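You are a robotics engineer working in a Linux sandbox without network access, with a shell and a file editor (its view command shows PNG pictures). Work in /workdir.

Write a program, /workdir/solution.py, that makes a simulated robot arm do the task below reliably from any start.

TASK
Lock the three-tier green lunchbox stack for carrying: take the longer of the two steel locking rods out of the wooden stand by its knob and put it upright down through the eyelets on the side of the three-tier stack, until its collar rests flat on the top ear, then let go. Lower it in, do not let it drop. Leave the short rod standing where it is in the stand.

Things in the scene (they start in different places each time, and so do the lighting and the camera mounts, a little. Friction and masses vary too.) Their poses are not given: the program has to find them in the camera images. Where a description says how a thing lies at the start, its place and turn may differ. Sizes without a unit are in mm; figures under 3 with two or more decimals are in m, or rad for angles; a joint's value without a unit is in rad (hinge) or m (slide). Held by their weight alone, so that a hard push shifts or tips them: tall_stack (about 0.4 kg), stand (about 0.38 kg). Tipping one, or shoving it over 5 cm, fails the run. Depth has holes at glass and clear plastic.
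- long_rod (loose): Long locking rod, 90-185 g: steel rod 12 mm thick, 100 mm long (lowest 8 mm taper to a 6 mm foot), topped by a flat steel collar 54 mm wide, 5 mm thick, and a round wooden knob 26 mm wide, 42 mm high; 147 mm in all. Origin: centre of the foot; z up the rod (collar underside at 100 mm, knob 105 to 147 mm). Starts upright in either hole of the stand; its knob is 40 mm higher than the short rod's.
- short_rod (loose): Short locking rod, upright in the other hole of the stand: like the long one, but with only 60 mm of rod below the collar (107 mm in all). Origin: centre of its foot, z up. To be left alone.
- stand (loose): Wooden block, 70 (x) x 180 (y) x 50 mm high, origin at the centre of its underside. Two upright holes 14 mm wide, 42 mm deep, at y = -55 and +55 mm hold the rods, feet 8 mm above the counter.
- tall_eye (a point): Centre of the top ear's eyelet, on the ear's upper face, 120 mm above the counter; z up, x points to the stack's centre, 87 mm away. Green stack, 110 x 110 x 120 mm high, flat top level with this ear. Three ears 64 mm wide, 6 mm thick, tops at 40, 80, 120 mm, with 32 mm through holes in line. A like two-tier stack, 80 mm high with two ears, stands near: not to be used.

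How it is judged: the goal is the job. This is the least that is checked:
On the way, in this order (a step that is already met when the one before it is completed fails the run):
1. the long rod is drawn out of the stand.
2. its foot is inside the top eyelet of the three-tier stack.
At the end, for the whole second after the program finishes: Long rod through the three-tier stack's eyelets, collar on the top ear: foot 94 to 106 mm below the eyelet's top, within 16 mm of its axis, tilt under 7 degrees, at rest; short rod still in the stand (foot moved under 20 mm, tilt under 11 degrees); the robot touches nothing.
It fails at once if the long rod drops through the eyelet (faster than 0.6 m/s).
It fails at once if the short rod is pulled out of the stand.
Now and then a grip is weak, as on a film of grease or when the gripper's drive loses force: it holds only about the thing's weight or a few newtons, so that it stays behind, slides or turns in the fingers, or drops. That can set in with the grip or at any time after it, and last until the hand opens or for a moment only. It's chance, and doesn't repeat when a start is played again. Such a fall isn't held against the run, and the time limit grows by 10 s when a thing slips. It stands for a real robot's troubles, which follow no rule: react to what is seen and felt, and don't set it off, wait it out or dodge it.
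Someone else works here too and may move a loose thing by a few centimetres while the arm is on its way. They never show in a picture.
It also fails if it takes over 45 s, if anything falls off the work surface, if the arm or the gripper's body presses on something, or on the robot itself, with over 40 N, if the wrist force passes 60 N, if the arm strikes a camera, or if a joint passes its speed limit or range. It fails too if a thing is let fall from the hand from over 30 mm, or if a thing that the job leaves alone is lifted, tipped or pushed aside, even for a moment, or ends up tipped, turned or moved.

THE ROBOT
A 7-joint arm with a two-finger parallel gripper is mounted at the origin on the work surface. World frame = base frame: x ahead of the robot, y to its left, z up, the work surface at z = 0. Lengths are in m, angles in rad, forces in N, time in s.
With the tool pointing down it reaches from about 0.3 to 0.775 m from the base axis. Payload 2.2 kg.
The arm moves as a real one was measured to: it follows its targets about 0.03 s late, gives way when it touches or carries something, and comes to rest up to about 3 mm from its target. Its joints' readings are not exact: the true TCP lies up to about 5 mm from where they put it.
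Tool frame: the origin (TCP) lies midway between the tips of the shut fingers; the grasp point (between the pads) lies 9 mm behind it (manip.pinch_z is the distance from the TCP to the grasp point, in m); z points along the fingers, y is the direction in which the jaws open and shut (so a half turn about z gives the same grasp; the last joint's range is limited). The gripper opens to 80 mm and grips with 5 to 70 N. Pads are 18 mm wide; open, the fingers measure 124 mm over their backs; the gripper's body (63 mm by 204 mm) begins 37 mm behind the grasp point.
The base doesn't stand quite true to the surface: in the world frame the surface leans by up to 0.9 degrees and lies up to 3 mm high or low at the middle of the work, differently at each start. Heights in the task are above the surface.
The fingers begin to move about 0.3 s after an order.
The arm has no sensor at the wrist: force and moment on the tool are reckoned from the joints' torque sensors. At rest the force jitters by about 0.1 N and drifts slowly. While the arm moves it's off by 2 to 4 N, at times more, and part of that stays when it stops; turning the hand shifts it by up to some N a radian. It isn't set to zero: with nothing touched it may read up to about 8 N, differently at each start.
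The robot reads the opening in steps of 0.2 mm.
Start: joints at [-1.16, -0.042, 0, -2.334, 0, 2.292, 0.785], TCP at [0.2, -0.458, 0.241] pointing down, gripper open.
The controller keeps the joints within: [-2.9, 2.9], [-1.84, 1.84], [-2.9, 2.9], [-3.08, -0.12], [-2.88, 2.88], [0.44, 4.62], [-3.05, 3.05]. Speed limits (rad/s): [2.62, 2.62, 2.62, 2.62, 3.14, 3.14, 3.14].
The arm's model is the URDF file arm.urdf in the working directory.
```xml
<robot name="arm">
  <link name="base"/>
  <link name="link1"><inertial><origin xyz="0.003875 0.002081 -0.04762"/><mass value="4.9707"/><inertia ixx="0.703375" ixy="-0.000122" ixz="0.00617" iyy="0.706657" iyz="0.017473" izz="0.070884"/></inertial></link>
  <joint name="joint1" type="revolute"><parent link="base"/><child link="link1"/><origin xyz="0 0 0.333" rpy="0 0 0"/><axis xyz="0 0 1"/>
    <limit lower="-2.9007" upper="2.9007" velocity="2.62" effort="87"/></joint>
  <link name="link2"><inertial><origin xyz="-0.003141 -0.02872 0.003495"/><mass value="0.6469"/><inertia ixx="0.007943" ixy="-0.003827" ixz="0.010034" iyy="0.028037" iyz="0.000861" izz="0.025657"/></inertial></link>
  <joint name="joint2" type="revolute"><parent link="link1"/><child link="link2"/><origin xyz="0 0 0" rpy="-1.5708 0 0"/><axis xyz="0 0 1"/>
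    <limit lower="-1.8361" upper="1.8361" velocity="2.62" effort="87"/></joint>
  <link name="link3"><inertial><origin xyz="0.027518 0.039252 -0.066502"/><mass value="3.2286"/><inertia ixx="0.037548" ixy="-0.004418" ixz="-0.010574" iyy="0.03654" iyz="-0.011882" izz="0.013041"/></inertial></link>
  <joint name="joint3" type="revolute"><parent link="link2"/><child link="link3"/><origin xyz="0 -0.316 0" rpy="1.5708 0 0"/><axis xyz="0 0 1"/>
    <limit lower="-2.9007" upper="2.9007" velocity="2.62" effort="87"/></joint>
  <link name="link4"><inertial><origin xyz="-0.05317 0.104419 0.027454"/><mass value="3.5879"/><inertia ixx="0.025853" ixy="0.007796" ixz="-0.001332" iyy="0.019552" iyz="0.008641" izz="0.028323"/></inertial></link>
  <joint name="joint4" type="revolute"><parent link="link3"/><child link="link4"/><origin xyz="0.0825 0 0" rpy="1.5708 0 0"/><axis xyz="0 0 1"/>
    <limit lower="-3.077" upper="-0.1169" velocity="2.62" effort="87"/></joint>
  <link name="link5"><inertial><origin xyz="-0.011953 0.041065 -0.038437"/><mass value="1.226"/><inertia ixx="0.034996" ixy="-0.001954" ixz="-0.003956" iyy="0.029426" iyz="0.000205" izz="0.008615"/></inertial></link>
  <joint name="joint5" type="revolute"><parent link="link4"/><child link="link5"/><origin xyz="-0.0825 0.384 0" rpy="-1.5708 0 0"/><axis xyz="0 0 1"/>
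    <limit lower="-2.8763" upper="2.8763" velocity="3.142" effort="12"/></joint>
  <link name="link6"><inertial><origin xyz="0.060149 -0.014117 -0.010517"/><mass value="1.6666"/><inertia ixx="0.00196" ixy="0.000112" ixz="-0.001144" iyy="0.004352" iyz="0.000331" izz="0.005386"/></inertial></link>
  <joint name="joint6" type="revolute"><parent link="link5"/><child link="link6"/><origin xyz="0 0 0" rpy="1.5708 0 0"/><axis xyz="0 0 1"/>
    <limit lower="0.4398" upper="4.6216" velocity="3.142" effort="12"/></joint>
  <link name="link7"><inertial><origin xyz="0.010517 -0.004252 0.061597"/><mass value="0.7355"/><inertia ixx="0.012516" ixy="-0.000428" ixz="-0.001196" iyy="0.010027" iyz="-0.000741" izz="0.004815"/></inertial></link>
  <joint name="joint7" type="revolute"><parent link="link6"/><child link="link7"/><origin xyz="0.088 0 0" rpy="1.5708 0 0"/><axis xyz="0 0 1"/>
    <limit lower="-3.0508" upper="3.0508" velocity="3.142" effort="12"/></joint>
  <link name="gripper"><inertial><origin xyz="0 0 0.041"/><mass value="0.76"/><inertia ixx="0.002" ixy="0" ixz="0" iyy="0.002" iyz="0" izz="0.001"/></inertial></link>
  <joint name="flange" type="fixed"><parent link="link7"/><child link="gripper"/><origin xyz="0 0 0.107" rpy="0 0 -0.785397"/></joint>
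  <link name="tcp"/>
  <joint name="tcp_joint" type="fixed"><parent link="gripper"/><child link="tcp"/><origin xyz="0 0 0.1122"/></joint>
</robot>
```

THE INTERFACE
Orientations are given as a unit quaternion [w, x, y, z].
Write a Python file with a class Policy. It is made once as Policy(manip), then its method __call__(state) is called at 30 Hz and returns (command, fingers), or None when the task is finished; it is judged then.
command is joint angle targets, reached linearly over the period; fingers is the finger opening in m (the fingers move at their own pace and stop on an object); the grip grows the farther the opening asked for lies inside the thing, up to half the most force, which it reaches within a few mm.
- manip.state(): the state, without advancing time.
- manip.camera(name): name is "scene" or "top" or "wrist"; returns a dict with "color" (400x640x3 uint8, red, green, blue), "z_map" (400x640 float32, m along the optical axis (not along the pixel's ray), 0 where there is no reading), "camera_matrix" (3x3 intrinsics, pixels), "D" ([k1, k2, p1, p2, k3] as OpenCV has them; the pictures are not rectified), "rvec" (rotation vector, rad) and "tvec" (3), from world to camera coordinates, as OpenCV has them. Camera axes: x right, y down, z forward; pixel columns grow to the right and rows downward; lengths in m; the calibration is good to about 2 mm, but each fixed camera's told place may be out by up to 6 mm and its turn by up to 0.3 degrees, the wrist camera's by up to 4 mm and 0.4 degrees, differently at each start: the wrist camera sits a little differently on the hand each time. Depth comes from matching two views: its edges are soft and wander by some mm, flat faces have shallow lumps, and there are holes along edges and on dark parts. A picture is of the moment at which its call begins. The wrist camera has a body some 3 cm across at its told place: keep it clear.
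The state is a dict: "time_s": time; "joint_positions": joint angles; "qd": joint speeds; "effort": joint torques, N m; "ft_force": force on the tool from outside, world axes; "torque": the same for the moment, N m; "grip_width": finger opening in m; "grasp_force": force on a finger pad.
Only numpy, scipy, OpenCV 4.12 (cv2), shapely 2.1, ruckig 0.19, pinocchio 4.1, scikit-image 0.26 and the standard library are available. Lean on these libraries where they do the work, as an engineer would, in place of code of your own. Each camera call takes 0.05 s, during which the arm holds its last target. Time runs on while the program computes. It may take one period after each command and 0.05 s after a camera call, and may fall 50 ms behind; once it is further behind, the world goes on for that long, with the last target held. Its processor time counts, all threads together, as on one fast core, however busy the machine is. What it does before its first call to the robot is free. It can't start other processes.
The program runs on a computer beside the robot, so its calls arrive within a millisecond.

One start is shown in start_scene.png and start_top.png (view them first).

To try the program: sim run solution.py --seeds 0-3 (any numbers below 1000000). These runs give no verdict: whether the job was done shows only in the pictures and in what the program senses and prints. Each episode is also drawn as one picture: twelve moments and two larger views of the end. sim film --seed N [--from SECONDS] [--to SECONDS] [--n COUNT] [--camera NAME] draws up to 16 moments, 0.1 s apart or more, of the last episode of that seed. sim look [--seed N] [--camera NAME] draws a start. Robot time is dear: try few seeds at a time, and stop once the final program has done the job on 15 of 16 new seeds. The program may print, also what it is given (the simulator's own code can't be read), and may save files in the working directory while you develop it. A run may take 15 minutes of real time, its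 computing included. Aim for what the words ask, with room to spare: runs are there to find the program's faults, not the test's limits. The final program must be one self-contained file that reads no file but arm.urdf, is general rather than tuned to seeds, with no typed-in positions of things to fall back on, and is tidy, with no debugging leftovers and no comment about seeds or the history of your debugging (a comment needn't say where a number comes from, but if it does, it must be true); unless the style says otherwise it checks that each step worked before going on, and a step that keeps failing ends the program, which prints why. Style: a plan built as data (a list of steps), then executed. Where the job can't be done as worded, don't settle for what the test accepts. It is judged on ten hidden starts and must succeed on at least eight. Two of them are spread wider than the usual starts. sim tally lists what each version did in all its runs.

View /workdir/start_scene.png

View /workdir/start_top.png

```bash
cd /workdir; ls -la; sim --help; sim run --help; sim look --help; sim film --help; nproc; python --version
```

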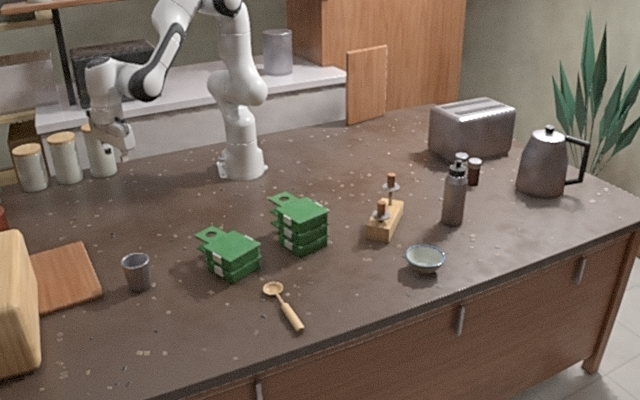

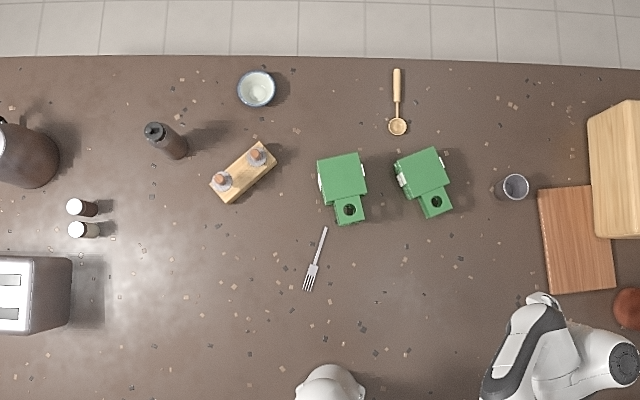

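```text
total 744
drwxr-xr-x  3 agent agent   4096 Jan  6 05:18 .
drwxr-xr-x 23 root  root    4096 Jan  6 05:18 ..
-rw-r--r--  1 agent agent   3568 Jan  1  1970 arm.urdf
drwxr-xr-x  2 agent agent   4096 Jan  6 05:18 pics
-rw-r--r--  1 agent agent 398222 Jan  1  1970 start_scene.png
-rw-r--r--  1 agent agent 341095 Jan  1  1970 start_top.png
usage: sim [-h] {run,look,film,tally} ...

positional arguments:
  {run,look,film,tally}

options:
  -h, --help            show this help message and exit
usage: sim run [-h] [--seeds SEEDS] [--film] program

positional arguments:
  program

options:
  -h, --help     show this help message and exit
  --seeds SEEDS
  --film
usage: sim look [-h] [--seed SEED] [--camera CAMERA]

options:
  -h, --help       show this help message and exit
  --seed SEED
  --camera CAMERA
usage: sim film [-h] [--seed SEED] [--from START] [--to STOP] [--n N]
                [--camera CAMERA]

options:
  -h, --help       show this help message and exit
  --seed SEED
  --from START
  --to STOP
  --n N
  --camera CAMERA
4
Python 3.13.15
```

```bash
cd /workdir; for s in 1 2 3 4 5 6; do sim look --seed $s --camera top; done; sim look --seed 1 --camera wrist; ls pics; sim tally; python -c "import numpy, cv2, pinocchio, ruckig, scipy, matplotlib; print('ok')"
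```

```text
picture: /workdir/pics/look_1.png
picture: /workdir/pics/look_2.png
picture: /workdir/pics/look_3.png
picture: /workdir/pics/look_4.png
picture: /workdir/pics/look_5.png
picture: /workdir/pics/look_6.png
picture: /workdir/pics/look_7.png
look_1.png
look_2.png
look_3.png
look_4.png
look_5.png
look_6.png
look_7.png
no runs yet
Traceback (most recent call last):
  File "<string>", line 1, in <module>
    import numpy, cv2, pinocchio, ruckig, scipy, matplotlib; print('ok')
    ^^^^^^^^^^^^^^^^^^^^^^^^^^^^^^^^^^^^^^^^^^^^^^^^^^^^^^^
ModuleNotFoundError: No module named 'matplotlib'
```

```bash
cd /workdir; python -c "
import cv2,numpy as np
im=[cv2.imread(f'pics/look_{i}.png') for i in range(1,8)]
print([i.shape for i in im])
im=[cv2.resize(i,(640,400)) for i in im]; im.append(im[0]*0)
cv2.imwrite('m.png',np.vstack([np.hstack(im[i:i+2]) for i in (0,2,4,6)]))"
```

View /workdir/m.png

```text
[(400, 640, 3), (400, 640, 3), (400, 640, 3), (400, 640, 3), (400, 640, 3), (400, 640, 3), (400, 640, 3)]
```

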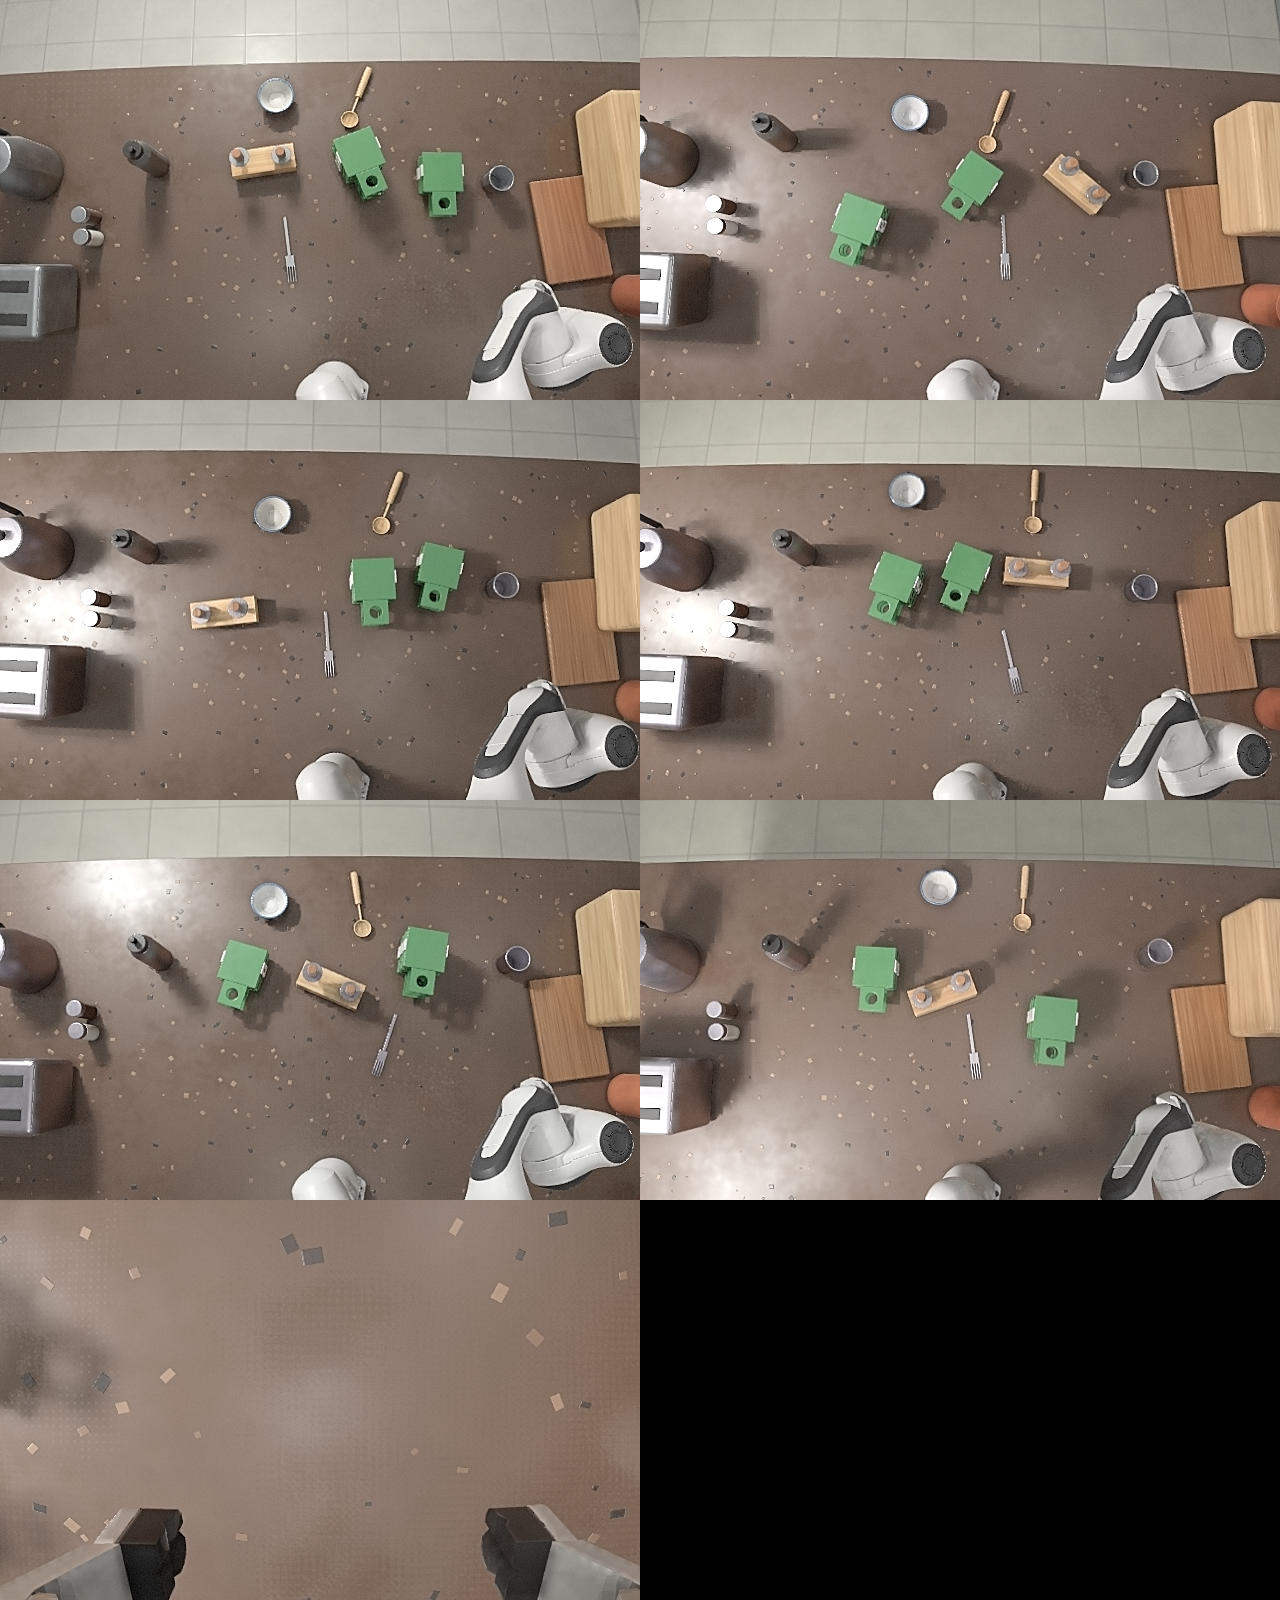

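```bash
cd /workdir; mkdir -p data; cat > cap.py <<'E'
import pickle, numpy as np, time
class Policy:
    def __init__(s, m): s.m=m
    def __call__(s, st):
        d={n:s.m.camera(n) for n in ("top","scene","wrist")}
        d['st']=st
        print(st, s.m.pinch_z, [a for a in dir(s.m) if a[0]!='_'])
        for n in ("top","scene","wrist"): print(n,{k:v for k,v in d[n].items() if k not in('color','z_map')})
        pickle.dump(d,open(f'data/cap_{int(time.time()*1000)}.pkl','wb'))
        return None
E
sim run cap.py --seeds 0-3; ls data; cat arm.urdf | head -5
```

```text
seed 0: ran (1.45 s)
  peaks (forces smoothed over 0.04 s; joint_speed as a share of its limit): {'wrist_N': 0.05, 'joint_speed': 0.0}
  printed:
    {'time_s': 0.0, 'joint_positions': array([-1.16011106e+00, -4.18478801e-02,  1.21764248e-04, -2.33588310e+00,
            3.83915244e-05,  2.29211036e+00,  7.85440293e-01]), 'qd': array([-8.47286500e-04, -5.98384307e-05, -5.67291656e-04,  7.17392477e-04,
            3.65364116e-04,  1.01093528e-03, -1.53244748e-06]), 'effort': array([ -1.36889492, -28.59485065,  -1.36542219,  23.34025051,
             0.25560578,   3.12894269,   0.17769078]), 'ft_force': array([ 1.86156737,  1.73561169, -2.78962641]), 'torque': array([ 0.27900882, -0.18547436,  0.06991322]), 'grasp_force': 0.0, 'grip_width': 0.080442} 0.0088 ['Unreachable', 'camera', 'pinch_z', 'state']
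    top {'camera_matrix': array([[438.0279721 ,   0.        , 322.43984055],
           [  0.        , 438.0279721 , 197.13687813],
           [  0.        ,   0.        ,   1.        ]]), 'D': array([-0.0799285,  0.       ,  0.       ,  0.       ,  0.       ]), 'rvec': array([ 2.13532417, -2.15202203,  0.14880995]), 'tvec': array([0.01897323, 0.52104119, 1.1649564 ])}
    scene {'camera_matrix': array([[538.88440711,   0.        , 305.99157112],
           [  0.        , 538.88440711, 197.2587366 ],
           [  0.        ,   0.        ,   1.        ]]), 'D': array([-0.13062305,  0.        ,  0.        ,  0.        ,  0.        ]), 'rvec': array([ 1.80199423,  1.16510481, -0.67500657]), 'tvec': array([-0.23850345, -0.13009807,  2.03492414])}
    wrist {'camera_matrix': array([[411.60946237,   0.        , 321.72092361],
           [  0.        , 411.60946237, 194.4381362 ],
           [  0.        ,   0.        ,   1.        ]]), 'D': array([-0.08858271,  0.        ,  0.        ,  0.        ,  0.        ]), 'rvec': array([-0.62213058,  2.9764758 ,  0.4744876 ]), 'tvec': array([0.00601318, 0.43394763, 0.49075497])}
seed 1: ran (1.45 s)
  peaks (forces smoothed over 0.04 s; joint_speed as a share of its limit): {'wrist_N': 0.04, 'joint_speed': 0.0}
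  printed:
    {'time_s': 0.0, 'joint_positions': array([-1.16009777e+00, -4.18325653e-02,  1.02671235e-04, -2.33589478e+00,
            4.07772376e-05,  2.29214518e+00,  7.85413946e-01]), 'qd': array([-0.00064199,  0.00012418,  0.00087347,  0.00056644,  0.00056446,
            0.00041427,  0.00027866]), 'effort': array([  1.06144808, -27.51724632,   1.07165465,  21.21847704,
             0.49365117,   2.38943898,   0.05502777]), 'ft_force': array([-0.25052581, -2.96815881, -0.75478377]), 'torque': array([-0.00957891,  0.00659297, -0.04672461]), 'grasp_force': 0.0, 'grip_width': 0.080442} 0.0088 ['Unreachable', 'camera', 'pinch_z', 'state']
    top {'camera_matrix': array([[438.0279721 ,   0.        , 322.43984055],
           [  0.        , 438.0279721 , 197.13687813],
           [  0.        ,   0.        ,   1.        ]]), 'D': array([-0.0799285,  0.       ,  0.       ,  0.       ,  0.       ]), 'rvec': array([ 2.12576773, -2.16913863,  0.15050636]), 'tvec': array([0.04066964, 0.51721266, 1.18724425])}
    scene {'camera_matrix': array([[538.88440711,   0.        , 305.99157112],
           [  0.        , 538.88440711, 197.2587366 ],
           [  0.        ,   0.        ,   1.        ]]), 'D': array([-0.13062305,  0.        ,  0.        ,  0.        ,  0.        ]), 'rvec': array([ 1.79141792,  1.13225747, -0.68759083]), 'tvec': array([-0.2516923 , -0.12526621,  2.02733459])}
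    wrist {'camera_matrix': array([[411.60946237,   0.        , 321.72092361],
           [  0.        , 411.60946237, 194.4381362 ],
           [  0.        ,   0.        ,   1.        ]]), 'D': array([-0.08858271,  0.        ,  0.        ,  0.        ,  0.        ]), 'rvec': array([-0.62213036,  2.97647374,  0.47449024]), 'tvec': array([0.0060167 , 0.43394681, 0.49075852])}
seed 2: ran (1.45 s)
  peaks (forces smoothed over 0.04 s; joint_speed as a share of its limit): {'wrist_N': 0.04, 'joint_speed': 0.0}
  printed:
    {'time_s': 0.0, 'joint_positions': array([-1.16007921e+00, -4.18352809e-02,  1.11376144e-04, -2.33588461e+00,
            2.79431466e-05,  2.29215741e+00,  7.85422300e-01]), 'qd': array([ 4.65342848e-04, -8.23179173e-05,  4.97146605e-04, -4.04393961e-04,
            4.39070357e-04,  4.60072361e-04,  2.12086043e-04]), 'effort': array([ -0.11049739, -28.36218508,  -0.13035706,  22.87116663,
             0.32037294,   2.83082998,   0.08436512]), 'ft_force': array([-0.15565559, -0.05108201, -2.74355276]), 'torque': array([ 0.06544288, -0.20284144, -0.00196777]), 'grasp_force': 0.0, 'grip_width': 0.080442} 0.0088 ['Unreachable', 'camera', 'pinch_z', 'state']
    top {'camera_matrix': array([[438.0279721 ,   0.        , 322.43984055],
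           [  0.        , 438.0279721 , 197.13687813],
           [  0.        ,   0.        ,   1.        ]]), 'D': array([-0.0799285,  0.       ,  0.       ,  0.       ,  0.       ]), 'rvec': array([ 2.16649135, -2.13276717,  0.18008073]), 'tvec': array([0.00747917, 0.523662  , 1.18564149])}
    scene {'camera_matrix': array([[538.88440711,   0.        , 305.99157112],
           [  0.        , 538.88440711, 197.2587366 ],
           [  0.        ,   0.        ,   1.        ]]), 'D': array([-0.13062305,  0.        ,  0.        ,  0.        ,  0.        ]), 'rvec': array([ 1.81291839,  1.15749116, -0.69767891]), 'tvec': array([-0.22750803, -0.14489808,  2.04233586])}
    wrist {'camera_matrix': array([[411.60946237,   0.        , 321.72092361],
           [  0.        , 411.60946237, 194.4381362 ],
           [  0.        ,   0.        ,   1.        ]]), 'D': array([-0.08858271,  0.        ,  0.        ,  0.        ,  0.        ]), 'rvec': array([-0.62213042,  2.97647632,  0.47448727]), 'tvec': array([0.00602127, 0.43394047, 0.4907608 ])}
seed 3: ran (1.45 s)
  peaks (forces smoothed over 0.04 s; joint_speed as a share of its limit): {'wrist_N': 0.05, 'joint_speed': 0.0}
  printed:
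    {'time_s': 0.0, 'joint_positions': array([-1.16010110e+00, -4.18329774e-02,  9.84973520e-05, -2.33588289e+00,
            6.05495282e-05,  2.29214128e+00,  7.85425179e-01]), 'qd': array([ 3.72820132e-05,  7.84036071e-04, -4.02576780e-04, -4.33908180e-04,
           -2.05544898e-04, -3.51319356e-04,  1.66615114e-04]), 'effort': array([ -1.18343602, -26.27678504,  -1.22810318,  20.83707213,
             0.42356721,   2.42387354,   0.1645471 ]), 'ft_force': array([1.2185758 , 0.86574639, 1.81436451]), 'torque': array([-0.02071986, -0.09480328,  0.05223917]), 'grasp_force': 0.0, 'grip_width': 0.080442} 0.0088 ['Unreachable', 'camera', 'pinch_z', 'state']
    top {'camera_matrix': array([[438.0279721 ,   0.        , 322.43984055],
           [  0.        , 438.0279721 , 197.13687813],
           [  0.        ,   0.        ,   1.        ]]), 'D': array([-0.0799285,  0.       ,  0.       ,  0.       ,  0.       ]), 'rvec': array([ 2.17035156, -2.12173784,  0.12985678]), 'tvec': array([0.03038978, 0.49997083, 1.19153319])}
    scene {'camera_matrix': array([[538.88440711,   0.        , 305.99157112],
           [  0.        , 538.88440711, 197.2587366 ],
           [  0.        ,   0.        ,   1.        ]]), 'D': array([-0.13062305,  0.        ,  0.        ,  0.        ,  0.        ]), 'rvec': array([ 1.8186454 ,  1.17165625, -0.67630029]), 'tvec': array([-0.22584318, -0.16086329,  2.04209416])}
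    wrist {'camera_matrix': array([[411.60946237,   0.        , 321.72092361],
           [  0.        , 411.60946237, 194.4381362 ],
           [  0.        ,   0.        ,   1.        ]]), 'D': array([-0.08858271,  0.        ,  0.        ,  0.        ,  0.        ]), 'rvec': array([-0.6221213 ,  2.97647865,  0.47448718]), 'tvec': array([0.00601448, 0.43394798, 0.49075611])}
4 run
cap_1799212763807.pkl
cap_1799212763991.pkl
cap_1799212764023.pkl
cap_1799212764355.pkl
<robot name="arm">
  <link name="base"/>
  <link name="link1"><inertial><origin xyz="0.003875 0.002081 -0.04762"/><mass value="4.9707"/><inertia ixx="0.703375" ixy="-0.000122" ixz="0.00617" iyy="0.706657" iyz="0.017473" izz="0.070884"/></inertial></link>
  <joint name="joint1" type="revolute"><parent link="base"/><child link="link1"/><origin xyz="0 0 0.333" rpy="0 0 0"/><axis xyz="0 0 1"/>
    <limit lower="-2.9007" upper="2.9007" velocity="2.62" effort="87"/></joint>
```

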